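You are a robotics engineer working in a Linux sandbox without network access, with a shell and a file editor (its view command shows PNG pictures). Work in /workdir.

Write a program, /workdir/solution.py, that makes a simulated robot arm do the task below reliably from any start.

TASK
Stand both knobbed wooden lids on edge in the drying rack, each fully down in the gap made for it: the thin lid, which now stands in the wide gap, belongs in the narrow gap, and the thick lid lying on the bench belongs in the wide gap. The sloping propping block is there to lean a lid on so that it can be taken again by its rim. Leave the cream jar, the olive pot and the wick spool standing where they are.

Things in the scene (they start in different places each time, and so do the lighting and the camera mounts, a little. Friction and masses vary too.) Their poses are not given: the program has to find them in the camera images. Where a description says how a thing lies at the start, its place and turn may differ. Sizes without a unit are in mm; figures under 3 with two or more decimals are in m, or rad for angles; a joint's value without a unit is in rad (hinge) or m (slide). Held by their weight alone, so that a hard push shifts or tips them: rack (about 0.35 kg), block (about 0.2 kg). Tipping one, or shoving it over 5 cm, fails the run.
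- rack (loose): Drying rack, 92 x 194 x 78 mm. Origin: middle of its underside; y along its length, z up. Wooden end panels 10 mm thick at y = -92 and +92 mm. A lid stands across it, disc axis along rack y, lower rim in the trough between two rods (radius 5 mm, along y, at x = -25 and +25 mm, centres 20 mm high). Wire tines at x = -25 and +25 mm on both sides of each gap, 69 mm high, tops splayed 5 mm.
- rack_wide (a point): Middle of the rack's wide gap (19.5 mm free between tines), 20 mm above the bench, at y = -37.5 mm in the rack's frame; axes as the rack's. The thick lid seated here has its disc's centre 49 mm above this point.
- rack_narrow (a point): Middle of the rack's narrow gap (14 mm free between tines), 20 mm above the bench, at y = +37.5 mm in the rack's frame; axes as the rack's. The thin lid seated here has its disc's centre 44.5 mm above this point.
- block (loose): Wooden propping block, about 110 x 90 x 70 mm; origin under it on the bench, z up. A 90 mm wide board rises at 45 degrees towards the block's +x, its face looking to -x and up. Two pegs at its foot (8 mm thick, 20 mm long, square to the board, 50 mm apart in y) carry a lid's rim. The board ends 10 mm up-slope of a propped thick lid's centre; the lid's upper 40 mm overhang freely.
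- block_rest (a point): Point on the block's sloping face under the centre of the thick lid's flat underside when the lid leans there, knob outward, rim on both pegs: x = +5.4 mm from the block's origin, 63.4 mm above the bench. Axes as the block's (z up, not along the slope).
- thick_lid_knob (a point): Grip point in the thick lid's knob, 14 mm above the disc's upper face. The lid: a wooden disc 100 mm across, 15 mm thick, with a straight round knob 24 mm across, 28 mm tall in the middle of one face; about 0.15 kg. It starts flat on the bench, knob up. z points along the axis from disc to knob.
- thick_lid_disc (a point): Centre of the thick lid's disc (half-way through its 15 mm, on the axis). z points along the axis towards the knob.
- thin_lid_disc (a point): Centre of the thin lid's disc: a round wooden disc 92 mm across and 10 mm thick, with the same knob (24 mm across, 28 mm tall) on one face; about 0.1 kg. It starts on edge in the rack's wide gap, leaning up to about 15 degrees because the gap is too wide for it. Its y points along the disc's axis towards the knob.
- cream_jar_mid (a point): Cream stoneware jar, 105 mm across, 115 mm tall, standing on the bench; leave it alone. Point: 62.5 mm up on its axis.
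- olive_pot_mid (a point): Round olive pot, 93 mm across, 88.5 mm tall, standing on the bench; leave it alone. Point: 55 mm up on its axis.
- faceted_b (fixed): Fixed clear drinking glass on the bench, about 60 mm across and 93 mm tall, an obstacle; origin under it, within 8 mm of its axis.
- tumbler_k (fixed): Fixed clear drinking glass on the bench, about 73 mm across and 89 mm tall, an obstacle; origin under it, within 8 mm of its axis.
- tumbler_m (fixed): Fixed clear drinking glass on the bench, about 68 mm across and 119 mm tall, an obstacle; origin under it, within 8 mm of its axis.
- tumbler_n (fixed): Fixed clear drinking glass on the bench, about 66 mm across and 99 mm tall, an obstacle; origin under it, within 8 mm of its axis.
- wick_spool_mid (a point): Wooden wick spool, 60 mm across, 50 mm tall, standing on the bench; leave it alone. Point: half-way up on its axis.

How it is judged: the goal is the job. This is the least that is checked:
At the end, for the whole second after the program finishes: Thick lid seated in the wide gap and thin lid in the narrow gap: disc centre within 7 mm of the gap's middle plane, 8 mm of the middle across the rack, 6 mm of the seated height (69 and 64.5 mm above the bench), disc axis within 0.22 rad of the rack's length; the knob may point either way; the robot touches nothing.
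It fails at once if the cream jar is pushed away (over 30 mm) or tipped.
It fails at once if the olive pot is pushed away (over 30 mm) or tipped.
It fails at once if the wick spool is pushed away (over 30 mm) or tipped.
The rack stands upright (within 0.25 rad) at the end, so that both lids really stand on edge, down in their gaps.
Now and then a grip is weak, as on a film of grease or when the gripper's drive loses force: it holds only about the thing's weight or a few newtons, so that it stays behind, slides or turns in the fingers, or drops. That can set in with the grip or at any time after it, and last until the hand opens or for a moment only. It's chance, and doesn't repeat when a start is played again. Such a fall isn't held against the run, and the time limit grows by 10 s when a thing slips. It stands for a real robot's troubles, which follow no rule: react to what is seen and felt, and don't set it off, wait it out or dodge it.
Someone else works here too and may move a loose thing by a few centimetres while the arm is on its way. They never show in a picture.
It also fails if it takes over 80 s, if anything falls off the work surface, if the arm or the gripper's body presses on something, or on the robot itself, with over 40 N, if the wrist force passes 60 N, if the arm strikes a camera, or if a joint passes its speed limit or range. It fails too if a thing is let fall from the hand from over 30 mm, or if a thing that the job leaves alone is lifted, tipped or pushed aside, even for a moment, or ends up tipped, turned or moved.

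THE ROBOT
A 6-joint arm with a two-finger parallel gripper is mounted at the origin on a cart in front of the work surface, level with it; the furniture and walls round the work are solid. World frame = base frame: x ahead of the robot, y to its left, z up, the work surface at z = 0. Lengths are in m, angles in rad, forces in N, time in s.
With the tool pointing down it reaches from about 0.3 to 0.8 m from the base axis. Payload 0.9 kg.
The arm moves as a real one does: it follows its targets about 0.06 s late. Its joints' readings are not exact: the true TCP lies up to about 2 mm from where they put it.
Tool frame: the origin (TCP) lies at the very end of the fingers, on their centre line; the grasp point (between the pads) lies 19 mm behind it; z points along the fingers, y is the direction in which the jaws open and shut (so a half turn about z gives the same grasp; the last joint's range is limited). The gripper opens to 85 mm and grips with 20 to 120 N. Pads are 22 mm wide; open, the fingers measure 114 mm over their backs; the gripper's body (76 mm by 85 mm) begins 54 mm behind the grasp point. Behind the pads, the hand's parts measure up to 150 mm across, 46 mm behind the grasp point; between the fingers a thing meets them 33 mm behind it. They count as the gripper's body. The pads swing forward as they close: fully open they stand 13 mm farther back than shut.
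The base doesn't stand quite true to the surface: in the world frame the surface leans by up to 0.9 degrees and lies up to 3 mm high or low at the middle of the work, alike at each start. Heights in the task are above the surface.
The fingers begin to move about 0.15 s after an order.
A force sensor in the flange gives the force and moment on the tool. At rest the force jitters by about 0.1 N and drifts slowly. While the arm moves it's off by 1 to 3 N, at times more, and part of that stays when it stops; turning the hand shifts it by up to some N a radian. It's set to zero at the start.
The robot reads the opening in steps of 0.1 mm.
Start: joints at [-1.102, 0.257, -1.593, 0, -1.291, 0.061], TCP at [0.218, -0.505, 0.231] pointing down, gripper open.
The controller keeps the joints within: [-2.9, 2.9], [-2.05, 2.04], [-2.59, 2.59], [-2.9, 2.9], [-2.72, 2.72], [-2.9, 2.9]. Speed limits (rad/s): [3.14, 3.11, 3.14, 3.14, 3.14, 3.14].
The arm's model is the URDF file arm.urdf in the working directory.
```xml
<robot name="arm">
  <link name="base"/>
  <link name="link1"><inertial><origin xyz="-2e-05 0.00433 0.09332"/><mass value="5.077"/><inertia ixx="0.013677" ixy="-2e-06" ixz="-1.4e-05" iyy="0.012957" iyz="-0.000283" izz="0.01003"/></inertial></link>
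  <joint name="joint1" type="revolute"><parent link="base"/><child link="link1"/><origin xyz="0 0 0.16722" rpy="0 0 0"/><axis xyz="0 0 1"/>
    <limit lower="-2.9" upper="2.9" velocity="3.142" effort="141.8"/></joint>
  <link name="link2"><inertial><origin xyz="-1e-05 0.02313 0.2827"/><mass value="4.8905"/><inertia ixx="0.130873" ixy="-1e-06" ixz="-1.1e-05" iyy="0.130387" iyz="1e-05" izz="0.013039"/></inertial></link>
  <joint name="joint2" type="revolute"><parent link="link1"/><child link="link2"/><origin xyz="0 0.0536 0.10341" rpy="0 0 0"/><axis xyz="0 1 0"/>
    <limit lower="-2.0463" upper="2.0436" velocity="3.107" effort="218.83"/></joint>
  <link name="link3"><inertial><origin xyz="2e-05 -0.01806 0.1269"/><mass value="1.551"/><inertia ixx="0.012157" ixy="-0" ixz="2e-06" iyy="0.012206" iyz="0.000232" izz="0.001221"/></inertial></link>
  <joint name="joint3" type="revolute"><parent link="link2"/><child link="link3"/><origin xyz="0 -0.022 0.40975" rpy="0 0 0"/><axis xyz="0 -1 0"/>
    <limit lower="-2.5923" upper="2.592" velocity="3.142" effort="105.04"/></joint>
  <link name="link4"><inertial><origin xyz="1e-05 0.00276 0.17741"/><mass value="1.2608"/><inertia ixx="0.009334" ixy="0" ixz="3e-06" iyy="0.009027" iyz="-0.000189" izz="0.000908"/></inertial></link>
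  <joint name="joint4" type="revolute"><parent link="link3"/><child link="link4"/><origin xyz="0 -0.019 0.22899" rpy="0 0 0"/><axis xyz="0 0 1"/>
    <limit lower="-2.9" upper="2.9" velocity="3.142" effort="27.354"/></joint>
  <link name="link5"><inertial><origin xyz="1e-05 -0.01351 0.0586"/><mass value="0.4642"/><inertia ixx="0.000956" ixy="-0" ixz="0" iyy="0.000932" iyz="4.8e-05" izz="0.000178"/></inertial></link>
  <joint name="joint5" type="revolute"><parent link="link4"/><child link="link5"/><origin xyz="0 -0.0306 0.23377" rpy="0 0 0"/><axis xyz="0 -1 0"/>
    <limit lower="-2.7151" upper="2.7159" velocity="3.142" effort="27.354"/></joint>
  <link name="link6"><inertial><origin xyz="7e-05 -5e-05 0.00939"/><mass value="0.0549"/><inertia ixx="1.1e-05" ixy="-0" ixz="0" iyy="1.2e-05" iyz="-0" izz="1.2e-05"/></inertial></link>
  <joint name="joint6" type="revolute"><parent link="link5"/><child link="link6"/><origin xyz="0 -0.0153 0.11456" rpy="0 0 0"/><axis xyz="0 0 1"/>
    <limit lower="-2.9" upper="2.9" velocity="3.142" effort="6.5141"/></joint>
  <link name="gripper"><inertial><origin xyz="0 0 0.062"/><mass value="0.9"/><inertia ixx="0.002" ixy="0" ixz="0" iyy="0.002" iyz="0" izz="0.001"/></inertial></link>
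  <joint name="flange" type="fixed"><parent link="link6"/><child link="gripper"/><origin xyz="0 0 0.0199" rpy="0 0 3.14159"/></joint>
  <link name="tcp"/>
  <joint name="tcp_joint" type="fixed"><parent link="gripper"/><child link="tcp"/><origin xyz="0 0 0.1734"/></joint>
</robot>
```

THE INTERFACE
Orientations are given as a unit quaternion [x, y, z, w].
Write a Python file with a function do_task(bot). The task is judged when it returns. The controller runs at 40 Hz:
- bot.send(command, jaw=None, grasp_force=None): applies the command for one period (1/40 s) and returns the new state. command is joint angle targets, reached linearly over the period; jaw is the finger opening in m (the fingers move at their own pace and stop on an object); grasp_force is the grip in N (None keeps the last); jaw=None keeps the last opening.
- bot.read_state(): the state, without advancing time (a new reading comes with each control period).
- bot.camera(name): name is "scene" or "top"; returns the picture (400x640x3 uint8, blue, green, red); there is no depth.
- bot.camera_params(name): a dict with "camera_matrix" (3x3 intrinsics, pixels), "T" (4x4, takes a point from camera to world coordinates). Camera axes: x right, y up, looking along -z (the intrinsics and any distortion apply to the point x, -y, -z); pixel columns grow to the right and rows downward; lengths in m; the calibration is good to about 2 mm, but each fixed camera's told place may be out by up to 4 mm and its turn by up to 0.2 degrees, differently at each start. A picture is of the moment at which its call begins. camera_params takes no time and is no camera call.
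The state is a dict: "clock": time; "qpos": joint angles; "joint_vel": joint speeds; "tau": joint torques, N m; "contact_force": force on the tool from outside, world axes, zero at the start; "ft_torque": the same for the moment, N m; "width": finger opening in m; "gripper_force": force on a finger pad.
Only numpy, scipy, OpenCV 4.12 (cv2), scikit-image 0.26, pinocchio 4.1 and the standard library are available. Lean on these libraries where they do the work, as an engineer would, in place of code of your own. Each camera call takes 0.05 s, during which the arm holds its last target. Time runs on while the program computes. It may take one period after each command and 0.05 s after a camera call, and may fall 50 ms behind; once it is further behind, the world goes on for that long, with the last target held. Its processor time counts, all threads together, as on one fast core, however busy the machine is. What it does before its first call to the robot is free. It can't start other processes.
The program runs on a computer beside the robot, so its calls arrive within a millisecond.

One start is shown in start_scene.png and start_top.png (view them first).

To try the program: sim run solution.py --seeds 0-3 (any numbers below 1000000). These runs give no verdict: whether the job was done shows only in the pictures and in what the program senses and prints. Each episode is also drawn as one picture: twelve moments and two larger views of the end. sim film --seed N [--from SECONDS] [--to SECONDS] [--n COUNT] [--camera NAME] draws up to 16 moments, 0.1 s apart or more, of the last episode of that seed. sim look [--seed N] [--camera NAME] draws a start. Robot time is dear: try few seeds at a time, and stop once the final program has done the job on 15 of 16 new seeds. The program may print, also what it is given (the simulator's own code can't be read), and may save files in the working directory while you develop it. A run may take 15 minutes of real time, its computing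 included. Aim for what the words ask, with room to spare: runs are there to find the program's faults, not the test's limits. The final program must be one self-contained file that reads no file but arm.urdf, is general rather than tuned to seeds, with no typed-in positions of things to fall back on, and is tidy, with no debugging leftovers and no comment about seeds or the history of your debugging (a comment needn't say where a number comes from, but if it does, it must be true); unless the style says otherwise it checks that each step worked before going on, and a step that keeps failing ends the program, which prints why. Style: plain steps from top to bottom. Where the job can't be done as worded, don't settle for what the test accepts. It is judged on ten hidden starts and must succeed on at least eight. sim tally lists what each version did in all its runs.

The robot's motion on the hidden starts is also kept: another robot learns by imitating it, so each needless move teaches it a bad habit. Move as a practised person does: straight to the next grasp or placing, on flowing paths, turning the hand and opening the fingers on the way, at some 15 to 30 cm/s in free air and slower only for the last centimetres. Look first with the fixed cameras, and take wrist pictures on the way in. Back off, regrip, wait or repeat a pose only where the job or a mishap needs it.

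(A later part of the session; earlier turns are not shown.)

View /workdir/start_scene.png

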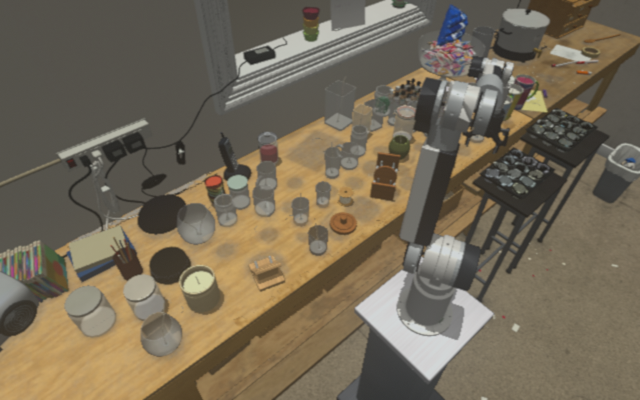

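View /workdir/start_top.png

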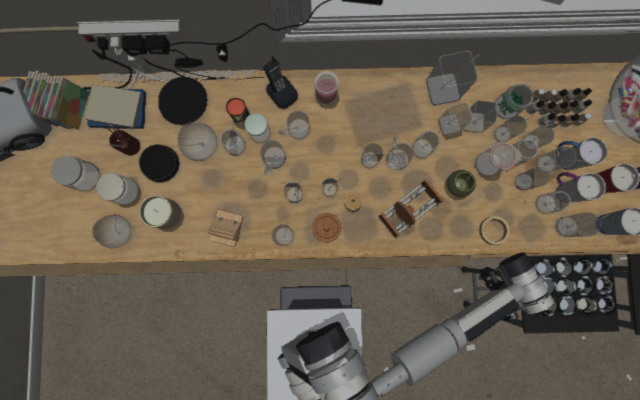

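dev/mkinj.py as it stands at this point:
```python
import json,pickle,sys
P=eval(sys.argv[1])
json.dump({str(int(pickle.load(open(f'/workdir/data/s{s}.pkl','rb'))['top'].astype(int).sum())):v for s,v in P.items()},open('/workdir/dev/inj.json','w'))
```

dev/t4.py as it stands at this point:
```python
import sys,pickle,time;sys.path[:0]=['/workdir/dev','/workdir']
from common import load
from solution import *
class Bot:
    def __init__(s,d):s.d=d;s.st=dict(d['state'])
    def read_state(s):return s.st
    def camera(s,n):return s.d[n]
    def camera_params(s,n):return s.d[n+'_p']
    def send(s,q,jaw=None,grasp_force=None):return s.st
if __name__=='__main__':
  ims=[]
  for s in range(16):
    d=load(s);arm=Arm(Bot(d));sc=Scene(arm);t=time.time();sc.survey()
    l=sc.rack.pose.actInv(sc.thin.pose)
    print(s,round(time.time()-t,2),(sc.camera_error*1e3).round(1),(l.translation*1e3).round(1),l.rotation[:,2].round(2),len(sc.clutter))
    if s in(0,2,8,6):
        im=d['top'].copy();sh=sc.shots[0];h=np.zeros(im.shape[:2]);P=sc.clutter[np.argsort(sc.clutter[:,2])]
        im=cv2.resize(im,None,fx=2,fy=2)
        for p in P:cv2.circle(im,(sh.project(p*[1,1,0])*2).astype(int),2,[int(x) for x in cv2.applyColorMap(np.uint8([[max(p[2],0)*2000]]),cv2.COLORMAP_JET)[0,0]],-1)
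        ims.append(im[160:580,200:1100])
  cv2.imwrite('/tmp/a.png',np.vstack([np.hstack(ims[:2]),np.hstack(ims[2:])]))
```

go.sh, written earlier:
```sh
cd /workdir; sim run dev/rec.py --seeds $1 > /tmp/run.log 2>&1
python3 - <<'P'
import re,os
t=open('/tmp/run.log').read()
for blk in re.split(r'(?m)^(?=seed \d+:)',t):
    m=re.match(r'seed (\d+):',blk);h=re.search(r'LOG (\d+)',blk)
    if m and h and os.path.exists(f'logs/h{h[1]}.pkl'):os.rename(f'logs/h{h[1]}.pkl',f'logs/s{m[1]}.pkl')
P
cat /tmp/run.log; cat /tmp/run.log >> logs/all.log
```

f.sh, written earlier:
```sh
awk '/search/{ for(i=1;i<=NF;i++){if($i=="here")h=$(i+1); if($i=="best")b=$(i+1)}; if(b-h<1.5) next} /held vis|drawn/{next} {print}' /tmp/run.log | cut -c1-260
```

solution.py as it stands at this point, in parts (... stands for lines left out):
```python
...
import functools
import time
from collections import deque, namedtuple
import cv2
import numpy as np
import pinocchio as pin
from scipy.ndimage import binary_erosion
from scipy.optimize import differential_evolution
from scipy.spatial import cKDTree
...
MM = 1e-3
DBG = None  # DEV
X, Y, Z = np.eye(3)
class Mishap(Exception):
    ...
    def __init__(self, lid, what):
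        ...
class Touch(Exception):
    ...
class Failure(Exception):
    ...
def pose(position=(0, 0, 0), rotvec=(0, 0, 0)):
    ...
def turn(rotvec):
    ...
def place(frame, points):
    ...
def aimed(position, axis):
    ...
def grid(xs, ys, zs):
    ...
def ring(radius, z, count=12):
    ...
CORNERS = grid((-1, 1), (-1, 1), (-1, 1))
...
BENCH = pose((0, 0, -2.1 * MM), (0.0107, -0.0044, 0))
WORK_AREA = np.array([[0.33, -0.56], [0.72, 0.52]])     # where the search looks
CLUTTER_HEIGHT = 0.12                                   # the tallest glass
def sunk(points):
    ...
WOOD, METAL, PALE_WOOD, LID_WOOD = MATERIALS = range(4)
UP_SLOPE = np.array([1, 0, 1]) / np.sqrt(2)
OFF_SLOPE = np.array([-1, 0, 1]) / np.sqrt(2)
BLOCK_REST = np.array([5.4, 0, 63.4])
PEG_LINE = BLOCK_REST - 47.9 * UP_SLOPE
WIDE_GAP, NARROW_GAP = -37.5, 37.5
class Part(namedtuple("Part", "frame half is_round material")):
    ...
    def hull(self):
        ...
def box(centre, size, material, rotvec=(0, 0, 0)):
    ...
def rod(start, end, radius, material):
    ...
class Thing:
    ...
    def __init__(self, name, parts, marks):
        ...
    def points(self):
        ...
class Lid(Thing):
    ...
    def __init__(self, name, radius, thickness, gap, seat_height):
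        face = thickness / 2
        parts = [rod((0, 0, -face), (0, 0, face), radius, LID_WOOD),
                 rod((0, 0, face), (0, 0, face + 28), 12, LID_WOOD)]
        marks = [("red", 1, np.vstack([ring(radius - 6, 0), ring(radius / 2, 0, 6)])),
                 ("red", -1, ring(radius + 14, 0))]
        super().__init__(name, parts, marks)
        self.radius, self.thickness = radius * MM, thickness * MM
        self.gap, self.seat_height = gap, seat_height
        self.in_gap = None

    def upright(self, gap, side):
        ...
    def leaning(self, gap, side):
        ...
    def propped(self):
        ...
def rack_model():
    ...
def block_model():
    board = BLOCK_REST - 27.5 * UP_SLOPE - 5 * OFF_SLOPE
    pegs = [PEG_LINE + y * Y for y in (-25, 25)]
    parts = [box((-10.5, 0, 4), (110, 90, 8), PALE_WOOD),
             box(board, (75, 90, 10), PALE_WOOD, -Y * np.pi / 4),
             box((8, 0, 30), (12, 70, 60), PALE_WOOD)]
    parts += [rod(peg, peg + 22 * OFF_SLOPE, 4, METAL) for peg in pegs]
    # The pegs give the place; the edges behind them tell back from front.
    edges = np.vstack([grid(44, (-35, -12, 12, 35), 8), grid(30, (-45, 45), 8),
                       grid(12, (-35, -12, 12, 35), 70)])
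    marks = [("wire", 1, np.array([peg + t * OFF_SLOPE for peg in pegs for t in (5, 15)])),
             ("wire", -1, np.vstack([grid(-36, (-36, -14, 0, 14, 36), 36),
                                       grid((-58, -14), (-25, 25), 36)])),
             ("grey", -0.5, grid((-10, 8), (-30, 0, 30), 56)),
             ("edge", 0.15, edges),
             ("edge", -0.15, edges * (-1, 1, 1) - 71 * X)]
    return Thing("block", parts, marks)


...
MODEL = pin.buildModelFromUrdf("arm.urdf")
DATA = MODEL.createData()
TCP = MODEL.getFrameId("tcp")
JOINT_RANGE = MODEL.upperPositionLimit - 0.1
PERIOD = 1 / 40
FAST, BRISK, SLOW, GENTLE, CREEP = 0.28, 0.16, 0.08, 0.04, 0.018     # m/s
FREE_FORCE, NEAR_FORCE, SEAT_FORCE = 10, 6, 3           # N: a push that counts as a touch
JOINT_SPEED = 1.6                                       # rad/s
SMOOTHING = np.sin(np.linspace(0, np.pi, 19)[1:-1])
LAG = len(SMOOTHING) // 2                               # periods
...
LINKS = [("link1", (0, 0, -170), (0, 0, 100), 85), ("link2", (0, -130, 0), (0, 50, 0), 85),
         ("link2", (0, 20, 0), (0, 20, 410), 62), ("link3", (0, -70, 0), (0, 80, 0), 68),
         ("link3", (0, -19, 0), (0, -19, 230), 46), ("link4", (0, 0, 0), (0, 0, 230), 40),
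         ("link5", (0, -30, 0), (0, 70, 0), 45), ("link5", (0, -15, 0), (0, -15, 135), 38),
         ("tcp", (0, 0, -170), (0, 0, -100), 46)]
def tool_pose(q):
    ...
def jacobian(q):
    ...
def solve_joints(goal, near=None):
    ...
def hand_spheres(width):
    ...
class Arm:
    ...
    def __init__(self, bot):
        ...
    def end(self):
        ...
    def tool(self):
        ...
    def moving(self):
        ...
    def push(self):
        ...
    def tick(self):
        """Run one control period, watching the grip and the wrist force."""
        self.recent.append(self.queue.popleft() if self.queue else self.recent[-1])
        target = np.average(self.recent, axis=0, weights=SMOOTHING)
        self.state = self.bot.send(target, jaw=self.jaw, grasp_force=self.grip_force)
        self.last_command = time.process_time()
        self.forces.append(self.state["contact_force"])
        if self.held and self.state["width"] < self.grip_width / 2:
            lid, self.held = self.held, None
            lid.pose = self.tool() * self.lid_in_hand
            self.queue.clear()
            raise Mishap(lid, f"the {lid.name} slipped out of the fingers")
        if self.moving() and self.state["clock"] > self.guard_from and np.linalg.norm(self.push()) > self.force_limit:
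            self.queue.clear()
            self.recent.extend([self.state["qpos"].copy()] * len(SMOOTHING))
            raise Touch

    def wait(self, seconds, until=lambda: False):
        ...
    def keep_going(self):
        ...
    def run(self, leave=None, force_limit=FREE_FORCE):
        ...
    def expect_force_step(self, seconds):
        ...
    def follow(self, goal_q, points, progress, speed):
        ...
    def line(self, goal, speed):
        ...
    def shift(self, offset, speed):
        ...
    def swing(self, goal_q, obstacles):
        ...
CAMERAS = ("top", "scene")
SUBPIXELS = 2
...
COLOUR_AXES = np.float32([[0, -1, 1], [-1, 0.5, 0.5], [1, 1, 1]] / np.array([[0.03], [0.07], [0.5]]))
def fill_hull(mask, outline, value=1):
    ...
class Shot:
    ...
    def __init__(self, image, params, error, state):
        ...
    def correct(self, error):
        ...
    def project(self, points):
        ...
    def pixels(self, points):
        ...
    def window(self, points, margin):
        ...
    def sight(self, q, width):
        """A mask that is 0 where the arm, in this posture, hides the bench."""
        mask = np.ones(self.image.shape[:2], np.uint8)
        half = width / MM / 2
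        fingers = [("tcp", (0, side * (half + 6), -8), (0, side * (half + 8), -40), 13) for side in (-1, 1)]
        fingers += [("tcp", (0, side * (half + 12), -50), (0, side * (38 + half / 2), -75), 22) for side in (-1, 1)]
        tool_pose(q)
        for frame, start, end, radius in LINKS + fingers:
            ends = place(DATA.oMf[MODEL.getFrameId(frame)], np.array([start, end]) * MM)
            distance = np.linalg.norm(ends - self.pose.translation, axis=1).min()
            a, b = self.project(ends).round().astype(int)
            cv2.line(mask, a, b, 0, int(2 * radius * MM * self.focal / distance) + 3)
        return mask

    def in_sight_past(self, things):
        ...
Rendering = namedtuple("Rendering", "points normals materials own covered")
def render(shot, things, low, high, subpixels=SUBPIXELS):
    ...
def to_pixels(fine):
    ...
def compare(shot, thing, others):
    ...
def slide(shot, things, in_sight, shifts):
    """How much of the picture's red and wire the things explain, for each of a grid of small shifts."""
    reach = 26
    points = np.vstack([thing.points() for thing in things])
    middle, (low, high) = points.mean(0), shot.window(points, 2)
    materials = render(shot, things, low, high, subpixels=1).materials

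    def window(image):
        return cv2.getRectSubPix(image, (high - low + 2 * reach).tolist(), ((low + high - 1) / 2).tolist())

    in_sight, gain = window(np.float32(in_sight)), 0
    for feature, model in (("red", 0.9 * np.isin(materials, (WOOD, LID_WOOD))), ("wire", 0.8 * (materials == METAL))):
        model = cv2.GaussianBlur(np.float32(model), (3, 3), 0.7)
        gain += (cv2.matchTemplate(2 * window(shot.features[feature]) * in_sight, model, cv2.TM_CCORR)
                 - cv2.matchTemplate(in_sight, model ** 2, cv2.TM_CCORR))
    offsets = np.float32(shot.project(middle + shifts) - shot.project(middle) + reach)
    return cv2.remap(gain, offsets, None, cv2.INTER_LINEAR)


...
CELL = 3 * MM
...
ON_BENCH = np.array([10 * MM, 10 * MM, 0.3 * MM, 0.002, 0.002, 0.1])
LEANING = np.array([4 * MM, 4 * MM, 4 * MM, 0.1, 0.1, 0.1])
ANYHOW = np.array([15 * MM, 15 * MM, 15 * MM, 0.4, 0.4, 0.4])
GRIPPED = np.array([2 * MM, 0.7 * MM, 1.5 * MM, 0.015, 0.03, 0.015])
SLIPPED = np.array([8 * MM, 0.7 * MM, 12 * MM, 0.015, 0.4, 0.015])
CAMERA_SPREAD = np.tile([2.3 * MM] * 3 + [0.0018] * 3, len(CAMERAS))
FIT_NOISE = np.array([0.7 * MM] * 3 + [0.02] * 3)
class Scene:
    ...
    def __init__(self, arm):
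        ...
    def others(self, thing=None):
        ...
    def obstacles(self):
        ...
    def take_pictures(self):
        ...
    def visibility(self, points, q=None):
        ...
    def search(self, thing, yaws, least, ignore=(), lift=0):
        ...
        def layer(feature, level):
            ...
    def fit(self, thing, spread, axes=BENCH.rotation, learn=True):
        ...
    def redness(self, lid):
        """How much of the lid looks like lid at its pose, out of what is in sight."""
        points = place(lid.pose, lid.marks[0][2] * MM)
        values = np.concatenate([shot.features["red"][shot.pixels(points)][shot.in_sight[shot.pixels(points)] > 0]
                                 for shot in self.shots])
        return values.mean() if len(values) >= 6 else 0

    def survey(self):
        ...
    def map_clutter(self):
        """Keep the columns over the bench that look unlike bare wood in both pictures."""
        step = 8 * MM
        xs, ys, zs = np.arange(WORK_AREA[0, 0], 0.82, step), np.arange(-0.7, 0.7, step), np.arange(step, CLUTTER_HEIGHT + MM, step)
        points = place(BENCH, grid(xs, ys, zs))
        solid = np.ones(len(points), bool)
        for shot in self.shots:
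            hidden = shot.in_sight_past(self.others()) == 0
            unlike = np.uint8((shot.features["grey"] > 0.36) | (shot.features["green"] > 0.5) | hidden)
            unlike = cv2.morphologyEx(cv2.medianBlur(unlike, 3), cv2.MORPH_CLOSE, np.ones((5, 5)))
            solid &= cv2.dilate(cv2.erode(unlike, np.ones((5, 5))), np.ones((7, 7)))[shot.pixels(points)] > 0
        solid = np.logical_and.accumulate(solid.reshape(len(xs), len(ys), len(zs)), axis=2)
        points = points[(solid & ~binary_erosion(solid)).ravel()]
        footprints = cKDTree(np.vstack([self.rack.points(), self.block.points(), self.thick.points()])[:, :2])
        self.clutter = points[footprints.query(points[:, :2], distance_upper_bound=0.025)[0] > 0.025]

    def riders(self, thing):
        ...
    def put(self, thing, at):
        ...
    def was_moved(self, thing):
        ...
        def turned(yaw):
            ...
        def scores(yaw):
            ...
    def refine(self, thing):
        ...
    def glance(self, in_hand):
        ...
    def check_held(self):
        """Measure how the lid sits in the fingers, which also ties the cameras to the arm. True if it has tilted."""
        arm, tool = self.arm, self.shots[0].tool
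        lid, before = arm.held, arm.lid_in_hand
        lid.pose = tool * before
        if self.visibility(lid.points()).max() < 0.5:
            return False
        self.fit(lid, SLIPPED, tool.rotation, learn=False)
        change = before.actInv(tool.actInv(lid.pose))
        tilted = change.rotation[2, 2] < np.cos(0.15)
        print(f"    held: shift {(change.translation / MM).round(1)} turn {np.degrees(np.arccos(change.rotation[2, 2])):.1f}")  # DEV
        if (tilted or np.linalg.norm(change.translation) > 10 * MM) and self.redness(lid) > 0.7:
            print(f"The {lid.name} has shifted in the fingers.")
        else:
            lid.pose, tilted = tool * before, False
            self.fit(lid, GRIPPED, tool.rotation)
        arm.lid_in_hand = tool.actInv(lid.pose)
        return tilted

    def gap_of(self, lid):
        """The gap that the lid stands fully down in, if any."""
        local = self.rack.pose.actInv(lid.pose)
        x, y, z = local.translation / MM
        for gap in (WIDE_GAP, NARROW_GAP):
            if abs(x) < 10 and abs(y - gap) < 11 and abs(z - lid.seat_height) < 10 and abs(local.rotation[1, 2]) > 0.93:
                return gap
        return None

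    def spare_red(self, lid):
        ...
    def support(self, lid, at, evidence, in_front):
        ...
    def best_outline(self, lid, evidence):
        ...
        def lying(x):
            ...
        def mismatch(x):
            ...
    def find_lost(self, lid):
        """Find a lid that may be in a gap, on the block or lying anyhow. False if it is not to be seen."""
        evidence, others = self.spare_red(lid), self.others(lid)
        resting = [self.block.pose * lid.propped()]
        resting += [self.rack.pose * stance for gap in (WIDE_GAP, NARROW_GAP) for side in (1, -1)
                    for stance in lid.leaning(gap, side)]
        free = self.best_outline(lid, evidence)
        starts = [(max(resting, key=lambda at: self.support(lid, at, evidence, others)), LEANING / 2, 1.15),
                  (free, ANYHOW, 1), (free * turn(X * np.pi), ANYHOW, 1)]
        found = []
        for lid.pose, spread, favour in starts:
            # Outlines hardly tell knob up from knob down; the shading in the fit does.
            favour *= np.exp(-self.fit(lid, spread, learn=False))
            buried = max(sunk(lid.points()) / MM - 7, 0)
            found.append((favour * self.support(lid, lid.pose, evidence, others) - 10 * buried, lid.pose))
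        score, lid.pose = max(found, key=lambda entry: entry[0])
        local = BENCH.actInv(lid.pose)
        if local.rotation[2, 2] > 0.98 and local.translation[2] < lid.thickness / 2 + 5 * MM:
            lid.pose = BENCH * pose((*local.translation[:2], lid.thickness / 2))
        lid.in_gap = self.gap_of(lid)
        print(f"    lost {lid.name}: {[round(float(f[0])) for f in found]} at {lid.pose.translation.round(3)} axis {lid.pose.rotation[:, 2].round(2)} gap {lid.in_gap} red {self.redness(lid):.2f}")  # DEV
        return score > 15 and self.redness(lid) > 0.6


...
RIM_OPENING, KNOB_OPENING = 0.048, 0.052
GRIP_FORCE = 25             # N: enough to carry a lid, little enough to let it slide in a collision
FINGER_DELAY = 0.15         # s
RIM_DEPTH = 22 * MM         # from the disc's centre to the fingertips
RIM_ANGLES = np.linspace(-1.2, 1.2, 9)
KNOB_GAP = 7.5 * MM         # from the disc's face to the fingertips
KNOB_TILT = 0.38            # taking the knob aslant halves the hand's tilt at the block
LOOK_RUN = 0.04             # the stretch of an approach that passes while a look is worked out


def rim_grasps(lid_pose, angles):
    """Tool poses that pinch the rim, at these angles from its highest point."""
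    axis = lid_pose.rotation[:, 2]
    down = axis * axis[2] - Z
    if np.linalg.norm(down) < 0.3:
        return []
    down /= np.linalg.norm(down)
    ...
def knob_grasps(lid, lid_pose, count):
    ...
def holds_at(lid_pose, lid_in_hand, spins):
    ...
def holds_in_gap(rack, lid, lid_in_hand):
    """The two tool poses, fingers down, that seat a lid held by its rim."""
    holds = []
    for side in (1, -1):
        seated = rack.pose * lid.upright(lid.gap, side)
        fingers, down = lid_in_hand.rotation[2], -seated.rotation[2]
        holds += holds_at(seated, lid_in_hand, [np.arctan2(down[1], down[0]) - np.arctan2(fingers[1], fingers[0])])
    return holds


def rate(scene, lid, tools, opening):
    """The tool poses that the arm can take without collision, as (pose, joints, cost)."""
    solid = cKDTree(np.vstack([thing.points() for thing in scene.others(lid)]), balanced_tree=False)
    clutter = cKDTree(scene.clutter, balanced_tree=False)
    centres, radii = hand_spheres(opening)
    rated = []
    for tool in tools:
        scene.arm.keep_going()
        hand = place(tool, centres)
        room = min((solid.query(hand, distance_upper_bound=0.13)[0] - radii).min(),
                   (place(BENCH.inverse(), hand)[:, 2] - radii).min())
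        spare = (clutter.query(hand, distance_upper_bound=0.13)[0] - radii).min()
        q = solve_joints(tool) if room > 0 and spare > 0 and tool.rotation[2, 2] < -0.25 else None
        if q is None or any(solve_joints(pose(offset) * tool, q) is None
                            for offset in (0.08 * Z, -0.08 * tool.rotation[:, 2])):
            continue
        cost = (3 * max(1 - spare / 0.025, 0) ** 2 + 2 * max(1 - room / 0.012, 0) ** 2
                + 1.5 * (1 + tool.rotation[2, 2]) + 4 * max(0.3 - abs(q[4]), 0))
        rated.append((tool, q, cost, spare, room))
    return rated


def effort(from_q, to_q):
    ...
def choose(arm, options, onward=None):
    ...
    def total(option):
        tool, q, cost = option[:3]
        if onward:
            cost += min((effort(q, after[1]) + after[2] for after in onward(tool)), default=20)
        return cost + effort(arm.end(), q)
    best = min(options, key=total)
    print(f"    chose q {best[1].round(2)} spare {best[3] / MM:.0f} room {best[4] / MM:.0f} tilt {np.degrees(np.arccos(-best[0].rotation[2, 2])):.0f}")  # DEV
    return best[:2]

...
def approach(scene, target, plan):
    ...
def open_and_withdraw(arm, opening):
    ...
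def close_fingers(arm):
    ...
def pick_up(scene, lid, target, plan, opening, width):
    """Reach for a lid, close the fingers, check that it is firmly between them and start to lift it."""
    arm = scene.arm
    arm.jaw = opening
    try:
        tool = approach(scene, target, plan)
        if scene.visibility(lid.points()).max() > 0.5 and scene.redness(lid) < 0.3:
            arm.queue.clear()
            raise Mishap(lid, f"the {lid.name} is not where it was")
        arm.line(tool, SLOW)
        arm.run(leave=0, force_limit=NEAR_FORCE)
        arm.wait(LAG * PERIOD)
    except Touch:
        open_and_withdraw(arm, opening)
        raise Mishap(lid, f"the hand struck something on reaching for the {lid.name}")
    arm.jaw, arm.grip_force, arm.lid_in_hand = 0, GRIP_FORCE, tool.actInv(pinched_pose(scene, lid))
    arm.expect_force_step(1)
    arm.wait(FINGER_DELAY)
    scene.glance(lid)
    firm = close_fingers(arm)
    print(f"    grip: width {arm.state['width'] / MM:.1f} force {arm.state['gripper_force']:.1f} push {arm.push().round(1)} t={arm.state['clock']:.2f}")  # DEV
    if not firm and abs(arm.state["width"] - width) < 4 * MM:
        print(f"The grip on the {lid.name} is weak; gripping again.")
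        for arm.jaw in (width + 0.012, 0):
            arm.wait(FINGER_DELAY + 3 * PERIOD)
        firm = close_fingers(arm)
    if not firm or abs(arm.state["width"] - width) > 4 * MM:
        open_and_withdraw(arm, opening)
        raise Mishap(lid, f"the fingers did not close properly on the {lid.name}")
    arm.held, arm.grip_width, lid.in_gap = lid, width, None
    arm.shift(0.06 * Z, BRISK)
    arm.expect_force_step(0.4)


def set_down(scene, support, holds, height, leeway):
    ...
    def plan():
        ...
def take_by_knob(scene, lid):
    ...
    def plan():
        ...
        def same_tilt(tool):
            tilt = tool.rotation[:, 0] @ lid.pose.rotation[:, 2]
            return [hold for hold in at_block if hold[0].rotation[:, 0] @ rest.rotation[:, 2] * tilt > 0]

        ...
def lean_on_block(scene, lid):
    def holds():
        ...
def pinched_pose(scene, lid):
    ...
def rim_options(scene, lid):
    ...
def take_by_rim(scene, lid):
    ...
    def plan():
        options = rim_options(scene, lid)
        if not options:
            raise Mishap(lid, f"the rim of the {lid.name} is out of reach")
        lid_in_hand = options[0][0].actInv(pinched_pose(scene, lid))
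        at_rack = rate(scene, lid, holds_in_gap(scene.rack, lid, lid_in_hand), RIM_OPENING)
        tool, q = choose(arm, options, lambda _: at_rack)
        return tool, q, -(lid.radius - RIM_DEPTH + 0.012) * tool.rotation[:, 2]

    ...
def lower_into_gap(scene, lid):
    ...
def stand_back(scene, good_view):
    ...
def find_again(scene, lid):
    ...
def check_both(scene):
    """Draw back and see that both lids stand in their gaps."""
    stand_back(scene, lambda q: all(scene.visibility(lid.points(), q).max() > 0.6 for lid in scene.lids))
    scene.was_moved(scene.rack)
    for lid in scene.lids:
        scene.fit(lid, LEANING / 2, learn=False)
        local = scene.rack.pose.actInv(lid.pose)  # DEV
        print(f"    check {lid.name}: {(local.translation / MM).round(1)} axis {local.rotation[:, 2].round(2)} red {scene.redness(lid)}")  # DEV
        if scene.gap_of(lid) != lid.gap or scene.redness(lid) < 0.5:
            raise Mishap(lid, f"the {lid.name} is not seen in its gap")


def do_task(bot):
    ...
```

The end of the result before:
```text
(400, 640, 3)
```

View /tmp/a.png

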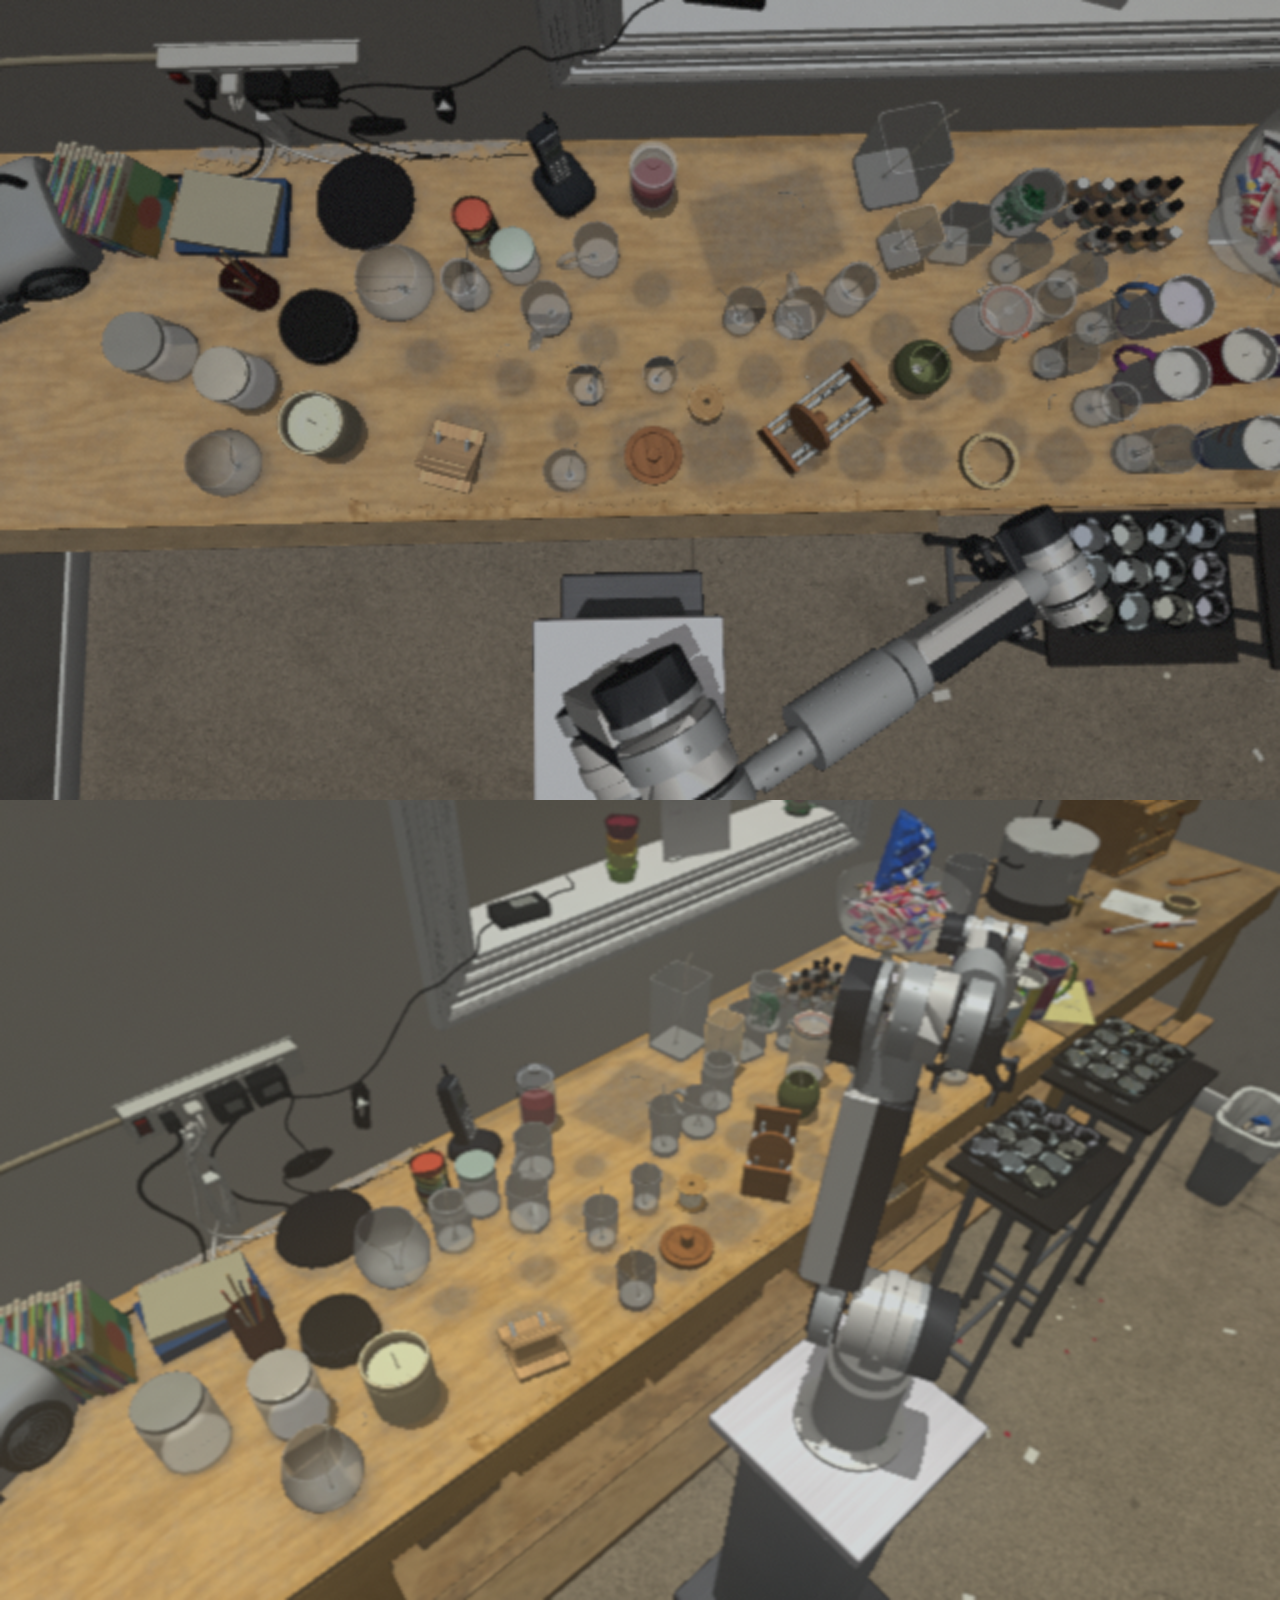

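```bash
cd /workdir && python3 dev/mkinj.py "{4:(2,0.5,3),5:(3,0.8,0.4),6:(3,2.0,0.4),7:(1,1.4,0.4)}" && sh dev/go.sh 4-7 dev/inj.py >/dev/null; sh dev/f.sh; sim tally
```

```text
seed 4: ran (34.37 s, 1.02 s of it while the program computed)
  peaks (forces smoothed over 0.04 s; joint_speed as a share of its limit): {'wrist_N': 10.34, 'joint_speed': 0.52}
  printed:
        chose q [ 0.65  0.42 -1.72  0.01 -1.01  0.14] spare 82 room 16 tilt 0
    INJECT [2, 0.5, 3]
        refine rack: [ 0.  -0.2 -0. ] turn [-0.  -0.  -0.2] vis [0.67 0.98] t=4.08
        grip: width 9.4 force 29.7 push [-0.6  0.2  2.7] t=5.35
        chose q [ 0.52  0.42 -1.72  0.01 -1.01  0.01] spare 82 room 24 tilt 0
        held: shift [ 0.2  0.9 -0. ] turn 0.7
        refine rack: [0.2 0.2 0. ] turn [ 0.  -0.   0.2] vis [0.55 1.  ] t=6.65
        set down: short -0.6 push [-2.7 -1.1 11.7] t=8.10
    The thin lid is down in its gap at 8.4 s.
        chose q [-0.25  0.52 -1.83 -0.09 -1.17 -0.2 ] spare 80 room 20 tilt 22
        refine thick lid: [-0.1 -0.9  0. ] turn [ 0. -0. -0.] vis [0.69 1.  ] t=10.70
        grip: width 23.1 force 25.7 push [1.4 1.4 7.9] t=11.97
        chose q [-0.33  0.81 -1.28 -0.33 -1.52 -2.52] spare 33 room 15 tilt 32
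        held: shift [ 4.3 -0.6  5.5] turn 4.3
    Mishap at 15.3 s: the thick lid slipped out of the fingers.
        lost thick lid: [-23, 446, 225] at [ 0.397 -0.164  0.005] axis [-0.   -0.01  1.  ] gap None red 1.00
        chose q [-0.47  0.49 -1.84  0.24 -1.15 -2.7 ] spare 94 room 20 tilt 22
        refine thick lid: [0.1 0.3 0. ] turn [ 0. -0.  0.] vis [0.96 1.  ] t=18.78
        search block: here -0.0 best 1.8
        grip: width 23.1 force 25.4 push [ 0.  -2.5  8.2] t=20.06
        chose q [-0.46  0.79 -1.24 -0.05 -1.52 -0.38] spare 46 room 20 tilt 23
        set down: short 0.0 push [2.5 1.2 9.3] t=23.88
        chose q [-1.02  0.58 -1.78  1.09 -1.16 -0.18] spare 117 room 10 tilt 54
        search thick lid: here 618.8 best 642.2
        refine thick lid: [-6.4  0.3  2.4] turn [ 1.2  1.9 -0.8] vis [1. 1.] t=25.61
        grip: width 14.8 force 23.8 push [-1.1  0.3  4.9] t=26.83
        chose q [ 0.65  0.41 -1.71  0.01 -1.02  0.14] spare 85 room 24 tilt 0
        held: shift [-6.4 -1.6  0.4] turn 0.3
        refine rack: [-0.1 -1.3 -0. ] turn [-0.   0.  -0.2] vis [0.75 1.  ] t=30.38
        set down: short 2.1 push [-3.4 -2.3  9.6] t=31.71
        search block: here 13.6 best 15.6
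    The thick lid is down in its gap at 32.1 s.
        check thin lid: [-0.  38.9 62.1] axis [-0.02  1.   -0.07] red 0.8887984752655029
        check thick lid: [ -1.  -37.3  69.3] axis [-0.01 -1.    0.  ] red 1.0
    Both lids stand in their gaps.
    LOG 75950414
seed 5: ran (24.72 s, 0.7 s of it while the program computed)
  peaks (forces smoothed over 0.04 s; joint_speed as a share of its limit): {'wrist_N': 18.09, 'joint_speed': 0.49}
  printed:
        chose q [-0.75  0.5  -1.62  0.01 -1.02  0.6 ] spare 73 room 16 tilt 0
    INJECT [3, 0.8, 0.4]
        refine rack: [-0.8  0.2 -0. ] turn [ 0. -0.  0.] vis [0.62 0.48] t=1.87
        grip: width 9.4 force 29.3 push [-0.7  0.8  2.9] t=3.12
        chose q [-0.65  0.58 -1.49  0.01 -1.06  0.69] spare 64 room 24 tilt 0
        refine rack: [-0.1  0.   0. ] turn [ 0.  -0.   0.1] vis [0.39 0.41] t=4.27
        set down: short -0.2 push [-0.   1.7  5.6] t=5.84
    The thin lid is down in its gap at 6.2 s.
        chose q [-0.23  0.56 -1.74  0.13 -1.21  0.22] spare 24 room 20 tilt 22
        refine thick lid: [-0.2 -0.1  0. ] turn [ 0. -0. -0.] vis [0.21 1.  ] t=7.99
        grip: width 22.9 force 25.6 push [ 1.3 -0.   7.3] t=9.27
        chose q [ 0.16  0.74 -1.35  0.61 -1.4   2.6 ] spare 28 room 15 tilt 38
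        held: shift [-2.8  1.8 -1.1] turn 3.1
        set down: short 2.2 push [ 1.7 -1.9 11.1] t=13.19
        chose q [ 0.87  0.82 -1.48 -0.8  -1.47  0.34] spare 52 room 10 tilt 54
        refine thick lid: [-0.  -0.5 -0.1] turn [ 0.5  0.4 -0.3] vis [1. 0.] t=15.67
        grip: width 14.6 force 30.0 push [-0.4  0.1 -0.5] t=16.97
        chose q [-0.75  0.49 -1.62  0.01 -1.03  0.59] spare 76 room 24 tilt 0
        refine rack: [-0.2 -0.1  0. ] turn [ 0.  -0.  -0.3] vis [0.41 0.48] t=20.49
        set down: short 5.9 push [-0.8  4.1 19.8] t=21.77
    The thick lid is down in its gap at 22.1 s.
        check thin lid: [ 0.2 37.1 64.4] axis [-0.  1.  0.] red 0.9123746156692505
        check thick lid: [ -0.1 -38.1  73.6] axis [ 0. -1. -0.] red 1.0
    Both lids stand in their gaps.
    LOG 72535985
seed 6: ran (22.62 s, 1.59 s of it while the program computed)
  peaks (forces smoothed over 0.04 s; joint_speed as a share of its limit): {'wrist_N': 9.55, 'joint_speed': 0.49}
  printed:
        chose q [-0.74  0.57 -1.5   0.01 -1.06  0.05] spare 79 room 16 tilt 1
    INJECT [3, 2.0, 0.4]
        refine rack: [ 0.5 -0.  -0. ] turn [-0.  -0.   0.2] vis [0.57 0.52] t=1.91
        grip: width 9.4 force 29.5 push [-0.3  0.1  2.3] t=3.21
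        chose q [-0.62  0.58 -1.49  0.01 -1.07  0.17] spare 79 room 24 tilt 1
        refine rack: [ 0.  -0.2 -0. ] turn [-0.   0.  -0.1] vis [0.54 0.48] t=4.36
        set down: short 2.6 push [-2.4  2.2 11.3] t=5.78
    The thin lid is down in its gap at 6.1 s.
        chose q [-0.36  0.7  -1.51  0.07 -1.31  0.13] spare 63 room 20 tilt 22
        refine thick lid: [-1.   2.2  0.1] turn [-0.  0.  0.] vis [0.16 1.  ] t=7.56
        grip: width 22.9 force 25.6 push [ 1.1 -0.4  6.6] t=8.81
        chose q [ 0.4   0.77 -1.23  0.21 -1.5  -2.45] spare 73 room 20 tilt 23
        held: shift [-0.9  0.7  2.5] turn 1.0
        set down: short 8.5 push [ 0.9 -0.9  4.9] t=12.63
        chose q [ 0.94  0.73 -1.63 -0.88 -1.37  0.33] spare 46 room 11 tilt 54
        refine thick lid: [ 2.2  0.5 -4.9] turn [-2.  -8.2  0. ] vis [1.   0.75] t=15.41
        grip: width 14.5 force 31.1 push [-0.3 -0.1 -1. ] t=16.71
        chose q [-0.74  0.57 -1.5   0.01 -1.07  0.05] spare 81 room 24 tilt 1
    Mishap at 18.9 s: the thick lid slipped out of the fingers.
        lost thick lid: [-32, -55, -63] at [ 0.499 -0.387  0.063] axis [ 0.72  0.68 -0.1 ] gap 37.5 red 0.69
        lost thick lid: [-32, -63, -66] at [ 0.499 -0.387  0.063] axis [ 0.72  0.69 -0.09] gap 37.5 red 0.67
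    Giving up: the thick lid is not to be seen.
    LOG 66109025
seed 7: ran (27.77 s, 0.99 s of it while the program computed)
  peaks (forces smoothed over 0.04 s; joint_speed as a share of its limit): {'wrist_N': 7.95, 'joint_speed': 0.5}
  printed:
        chose q [ 0.75  0.49 -1.62 -0.   -1.04 -0.66] spare 59 room 16 tilt 0
    INJECT [1, 1.4, 0.4]
        refine rack: [-0. -0. -0.] turn [ 0.  -0.  -0.1] vis [0.71 0.87] t=4.25
        grip: width 9.4 force 29.5 push [ 0.5 -0.1  1.1] t=5.55
        chose q [ 0.66  0.6  -1.45 -0.   -1.1  -0.75] spare 79 room 24 tilt 0
        held: shift [ 0.2 -0.3 -0.1] turn 0.7
        refine rack: [ 0.2 -0.1  0. ] turn [-0. -0.  0.] vis [0.97 1.  ] t=6.78
    Mishap at 7.1 s: the thin lid slipped out of the fingers.
        lost thin lid: [60, 34, 22] at [0.53  0.366 0.068] axis [ 0.99 -0.13 -0.1 ] gap 37.5 red 0.87
        chose q [-0.29  0.62 -1.66 -0.1  -1.23 -0.24] spare 73 room 20 tilt 22
        refine thick lid: [-0.4 -0.3 -0. ] turn [-0. -0.  0.] vis [0.62 1.  ] t=11.29
        grip: width 22.9 force 25.7 push [0.7 1.2 7.3] t=12.54
        chose q [-0.36  0.68 -1.6  -0.62 -1.31 -2.32] spare 99 room 14 tilt 40
        held: shift [ 2.2 -0.  -1.7] turn 1.9
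        set down: short 1.4 push [1.6 0.  4.9] t=16.24
        chose q [-1.15  0.55 -1.74  0.91 -1.2  -0.36] spare 75 room 14 tilt 48
        refine thick lid: [ 0.1 -0.1 -0.5] turn [ 0.1  0.4 -0.2] vis [1. 1.] t=18.52
        grip: width 14.6 force 28.7 push [-0.6 -0.1  1.3] t=19.82
        chose q [ 0.75  0.48 -1.61 -0.   -1.05 -0.66] spare 61 room 24 tilt 0
        held: shift [-1.1  0.6  0.1] turn 0.4
        refine rack: [ 0.2  0.  -0. ] turn [ 0. -0.  0.] vis [0.83 0.95] t=23.67
        set down: short -0.5 push [-1.6 -1.8 10.2] t=25.14
    The thick lid is down in its gap at 25.5 s.
        check thin lid: [ 1.4 38.  64.7] axis [-0.04  0.99 -0.09] red 0.8419982194900513
        check thick lid: [  0.1 -37.6  68.9] axis [-0. -1. -0.] red 0.9404360055923462
    Both lids stand in their gaps.
    LOG 65370336
4 run
version 1, dev/cap.py: 2 runs, on seeds 0-1; peak wrist force 0 N, highest fall 0 mm, largest shift of a thing to be left alone 0 mm
version 2, dev/cap.py: 14 runs, on seeds 2-15; peak wrist force 0 N, highest fall 0 mm, largest shift of a thing to be left alone 0 mm
version 3, dev/touch.py: 1 runs, on seeds 0; peak wrist force 25 N, highest fall 0 mm, largest shift of a thing to be left alone 0 mm
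version 4, dev/rec.py: 15 runs, on seeds 0-11; peak wrist force 31 N, highest fall 0 mm, largest shift of a thing to be left alone 15 mm
version 5, dev/inj.py: 8 runs, on seeds 0-7; peak wrist force 18 N, highest fall 727 mm, largest shift of a thing to be left alone 24 mm
The program as it stands hasn't run.
```

```bash
cd /workdir && sim film --seed 6 --from 18.2 --to 20.6 --n 12 --camera top
```

```text
picture: /workdir/pics/part_2_6.png
```

View /workdir/pics/part_2_6.png

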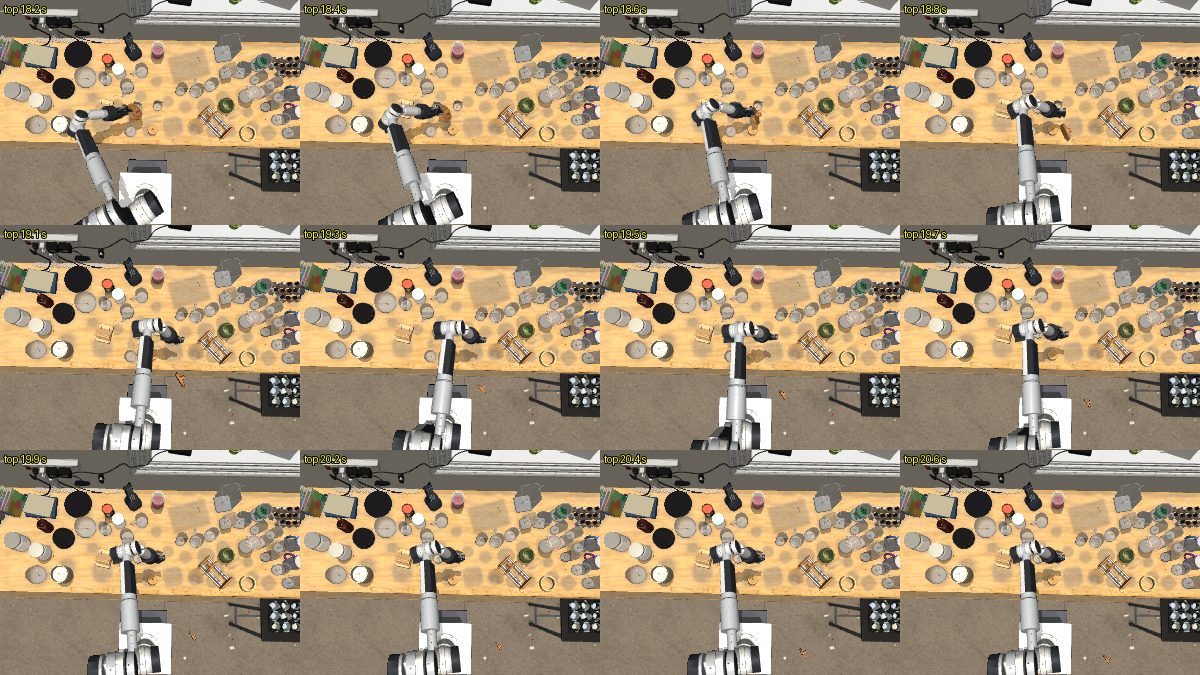

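```bash
cd /workdir && grep -c "NO TOUCH" logs/all.log; cp solution.py dev/solution_dev.py && python3 - <<'E'
s=open('solution.py').read()
s=''.join(l for l in s.splitlines(True) if not l.rstrip().endswith('# DEV'))
def rep(a,b):
    global s
    assert s.count(a)==1,(a,s.count(a)); s=s.replace(a,b)
rep("rated.append((tool, q, cost, spare, room))","rated.append(Option(tool, q, cost))")
rep('''    """The tool poses that the arm can take without collision, as (pose, joints, cost)."""''','''    """The tool poses that the arm can take without collision, with their joint angles and costs."""''')
rep('''LOOK_RUN = 0.04             # the stretch of an approach that passes while a look is worked out
''','''LOOK_RUN = 0.04             # the stretch of an approach that passes while a look is worked out

Option = namedtuple("Option", "tool q cost")
''')
rep('''        tool, q, cost = option[:3]
        if onward:
            cost += min((effort(q, after[1]) + after[2] for after in onward(tool)), default=20)
        return cost + effort(arm.end(), q)
    best = min(options, key=total)
    return best[:2]
''','''        tool, q, cost = option
        if onward:
            cost += min((effort(q, after.q) + after.cost for after in onward(tool)), default=20)
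        return cost + effort(arm.end(), q)

    best = min(options, key=total)
    return best.tool, best.q
''')
rep("if hold[0].rotation[:, 0]","if hold.tool.rotation[:, 0]")
rep("options[0][0].actInv","options[0].tool.actInv")
rep('''        if self.moving() and self.state["clock"] > self.guard_from and np.linalg.norm(self.push()) > self.force_limit:
''','''        guarded = self.moving() and self.state["clock"] > self.guard_from
        if guarded and np.linalg.norm(self.push()) > self.force_limit:
''')
rep('''             ("wire", -1, np.vstack([grid(-36, (-36, -14, 0, 14, 36), 36),
                                       grid((-58, -14), (-25, 25), 36)])),''','''             ("wire", -1, np.vstack([grid(-36, (-36, -14, 0, 14, 36), 36),
                                     grid((-58, -14), (-25, 25), 36)])),''')
rep('''        xs, ys, zs = np.arange(WORK_AREA[0, 0], 0.82, step), np.arange(-0.7, 0.7, step), np.arange(step, CLUTTER_HEIGHT + MM, step)
''','''        xs, ys = np.arange(WORK_AREA[0, 0], 0.82, step), np.arange(-0.7, 0.7, step)
        zs = np.arange(step, CLUTTER_HEIGHT + MM, step)
''')
rep('''        for gap in (WIDE_GAP, NARROW_GAP):
            if abs(x) < 10 and abs(y - gap) < 11 and abs(z - lid.seat_height) < 10 and abs(local.rotation[1, 2]) > 0.93:
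                return gap
        return None
''','''        down = abs(x) < 10 and abs(z - lid.seat_height) < 10 and abs(local.rotation[1, 2]) > 0.93
        return next((gap for gap in (WIDE_GAP, NARROW_GAP) if down and abs(y - gap) < 11), None)
''')
rep('''        fingers = [("tcp", (0, side * (half + 6), -8), (0, side * (half + 8), -40), 13) for side in (-1, 1)]
        fingers += [("tcp", (0, side * (half + 12), -50), (0, side * (38 + half / 2), -75), 22) for side in (-1, 1)]
''','''        fingers = []
        for side in (-1, 1):
            fingers.append(("tcp", (0, side * (half + 6), -8), (0, side * (half + 8), -40), 13))
            fingers.append(("tcp", (0, side * (half + 12), -50), (0, side * (38 + half / 2), -75), 22))
''')
rep('''    for feature, model in (("red", 0.9 * np.isin(materials, (WOOD, LID_WOOD))), ("wire", 0.8 * (materials == METAL))):
''','''    models = {"red": 0.9 * np.isin(materials, (WOOD, LID_WOOD)), "wire": 0.8 * (materials == METAL)}
    for feature, model in models.items():
''')
rep('''        """Measure how the lid sits in the fingers, which also ties the cameras to the arm. True if it has tilted."""''',
'''        """Measure how the lid sits in the fingers, tying the cameras to the arm. True if it has tilted."""''')
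rep('''            holds += holds_at''' if False else '''        holds += holds_at(seated, lid_in_hand, [np.arctan2(down[1], down[0]) - np.arctan2(fingers[1], fingers[0])])
''','''        spin = np.arctan2(down[1], down[0]) - np.arctan2(fingers[1], fingers[0])
        holds += holds_at(seated, lid_in_hand, [spin])
''')
rep('''        points = place(lid.pose, lid.marks[0][2] * MM)
        values = np.concatenate([shot.features["red"][shot.pixels(points)][shot.in_sight[shot.pixels(points)] > 0]
                                 for shot in self.shots])
        return values.mean() if len(values) >= 6 else 0
''','''        values = []
        for shot in self.shots:
            pixels = shot.pixels(place(lid.pose, lid.face_marks * MM))
            values.extend(shot.features["red"][pixels][shot.in_sight[pixels] > 0])
        return np.mean(values) if len(values) >= 6 else 0
''')
rep('''        marks = [("red", 1, np.vstack([ring(radius - 6, 0), ring(radius / 2, 0, 6)])),
                 ("red", -1, ring(radius + 14, 0))]
''','''        self.face_marks = np.vstack([ring(radius - 6, 0), ring(radius / 2, 0, 6)])
        marks = [("red", 1, self.face_marks), ("red", -1, ring(radius + 14, 0))]
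''')
rep('''            raise Mishap(lid, f"the {lid.name} is not seen in its gap")
''','''            raise Mishap(lid, f"the {lid.name} is not seen in its gap")
        off = scene.rack.pose.actInv(lid.pose).translation / MM - (0, lid.gap, lid.seat_height)
        print(f"The {lid.name} is seen {off.round(1)} mm from its seat (across, along, up).")
''')
open('solution.py','w').write(s)
E
awk 'length>112{print FILENAME":"FNR": "length": "$0}' solution.py; grep -n -i -E "dev|dbg|seed|debug" solution.py; python3 -m pyflakes solution.py 2>&1 | head
```

```text
0
solution.py:635: 115:                 total += cv2.warpPerspective((shot.features[feature] - 0.15) * mask, warp, size[::-1] + 2 * margin)
solution.py:750: 113:         masks = [shot.in_sight_past(t for t in self.others(self.block) if t not in group) for shot in self.shots]
solution.py:840: 115:             total += values[low[1]:high[1], low[0]:high[0]][render(shot, [lid] + in_front, low, high, 1).own].sum()
solution.py:845: 113:         places = place(BENCH, grid(*(np.arange(a, b, 0.01) for a, b in WORK_AREA.T), (0.01, 0.035, 0.06, 0.085)))
```

```bash
cd /workdir && python3 - <<'E'
s=open('solution.py').read()
def rep(a,b):
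    global s
    assert s.count(a)==1,(a,s.count(a)); s=s.replace(a,b)
rep('''                total += cv2.warpPerspective((shot.features[feature] - 0.15) * mask, warp, size[::-1] + 2 * margin)
''','''                evidence = (shot.features[feature] - 0.15) * mask
                total += cv2.warpPerspective(evidence, warp, size[::-1] + 2 * margin)
''')
rep('''        masks = [shot.in_sight_past(t for t in self.others(self.block) if t not in group) for shot in self.shots]
''','''        look_alikes = [other for other in self.others(self.block) if other not in group]
        masks = [shot.in_sight_past(look_alikes) for shot in self.shots]
''')
rep('''            total += values[low[1]:high[1], low[0]:high[0]][render(shot, [lid] + in_front, low, high, 1).own].sum()
''','''            seen = render(shot, [lid] + in_front, low, high, subpixels=1).own
            total += values[low[1]:high[1], low[0]:high[0]][seen].sum()
''')
rep('''        places = place(BENCH, grid(*(np.arange(a, b, 0.01) for a, b in WORK_AREA.T), (0.01, 0.035, 0.06, 0.085)))
''','''        xs, ys = (np.arange(start, end, 0.01) for start, end in WORK_AREA.T)
        places = place(BENCH, grid(xs, ys, (0.01, 0.035, 0.06, 0.085)))
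''')
rep('''        for arm.jaw in (width + 0.012, 0):
            arm.wait''','''        for jaw in (width + 0.012, 0):
            arm.jaw = jaw
            arm.wait''')
rep('''        for lid.pose, spread, favour in starts:
''','''        for start, spread, favour in starts:
            lid.pose = start
''')
open('solution.py','w').write(s)
E
awk 'length>112' solution.py; python3 dev/t4.py | head -3; sim run solution.py --seeds 100-103 2>&1 | tee -a logs/final.log
```

```text
0 0.61 [-1.6 -0.1 -0.  -0.   1.5 -0.5  1.7  0.1  0.9 -0.5 -1.8  1.3] [ -0.7 -33.2  61.8] [ 0.03  0.96 -0.29] 12666
1 0.44 [ 1.  -0.5 -1.3 -0.8 -0.6  0.3 -1.   0.7  0.8 -0.1  0.3 -0.5] [  1.2 -31.4  64.3] [-0.    0.97 -0.25] 12772
2 0.43 [-0.7  1.1 -0.1  1.1  0.8 -0.4  0.7 -0.9  1.  -1.5 -1.2  0.4] [ -0.5 -33.   62.9] [ 0.02  0.98 -0.19] 13228
seed 100: ran (24.28 s, 0.43 s of it while the program computed)
  peaks (forces smoothed over 0.04 s; joint_speed as a share of its limit): {'wrist_N': 9.59, 'joint_speed': 0.5}
  printed:
    The thin lid is down in its gap at 6.3 s.
    The thick lid is down in its gap at 21.6 s.
    The thin lid is seen [-0.   0.9 -0.2] mm from its seat (across, along, up).
    The thick lid is seen [-0.1  0.2  4.3] mm from its seat (across, along, up).
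    Both lids stand in their gaps.
seed 101: ran (25.5 s, 0.5 s of it while the program computed)
  peaks (forces smoothed over 0.04 s; joint_speed as a share of its limit): {'wrist_N': 9.68, 'joint_speed': 0.49}
  printed:
    The thin lid is down in its gap at 6.4 s.
    The thick lid is down in its gap at 23.2 s.
    The thin lid is seen [-0.7  3.1 -2.5] mm from its seat (across, along, up).
    The thick lid is seen [-0.2  1.7 -1.4] mm from its seat (across, along, up).
    Both lids stand in their gaps.
seed 102: ran (26.4 s, 0.42 s of it while the program computed)
  peaks (forces smoothed over 0.04 s; joint_speed as a share of its limit): {'wrist_N': 10.0, 'joint_speed': 0.49}; upsets: ['thick_lid was moved 26 mm at 1.9 s']
  printed:
    The thick lid has been moved by 25 mm.
    The thin lid is down in its gap at 8.1 s.
    The thick lid is down in its gap at 24.2 s.
    The thin lid is seen [-0.1  0.5  1.7] mm from its seat (across, along, up).
    The thick lid is seen [0.5 0.4 0.3] mm from its seat (across, along, up).
    Both lids stand in their gaps.
seed 103: ran (26.95 s, 0.45 s of it while the program computed)
  peaks (forces smoothed over 0.04 s; joint_speed as a share of its limit): {'wrist_N': 11.26, 'joint_speed': 0.51}; upsets: ['thick_lid was moved 18 mm at 1.7 s']
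  printed:
    The thick lid has been moved by 18 mm.
    The thin lid is down in its gap at 8.5 s.
    The thick lid is down in its gap at 24.7 s.
    The thin lid is seen [-0.6  1.7 -0.2] mm from its seat (across, along, up).
    The thick lid is seen [-0.3 -0.3  0.2] mm from its seat (across, along, up).
    Both lids stand in their gaps.
seed 100 drawn, picture: /workdir/pics/film_44_100.png
seed 101 drawn, picture: /workdir/pics/film_44_101.png
seed 102 drawn, picture: /workdir/pics/film_44_102.png
seed 103 drawn, picture: /workdir/pics/film_44_103.png
4 run
```

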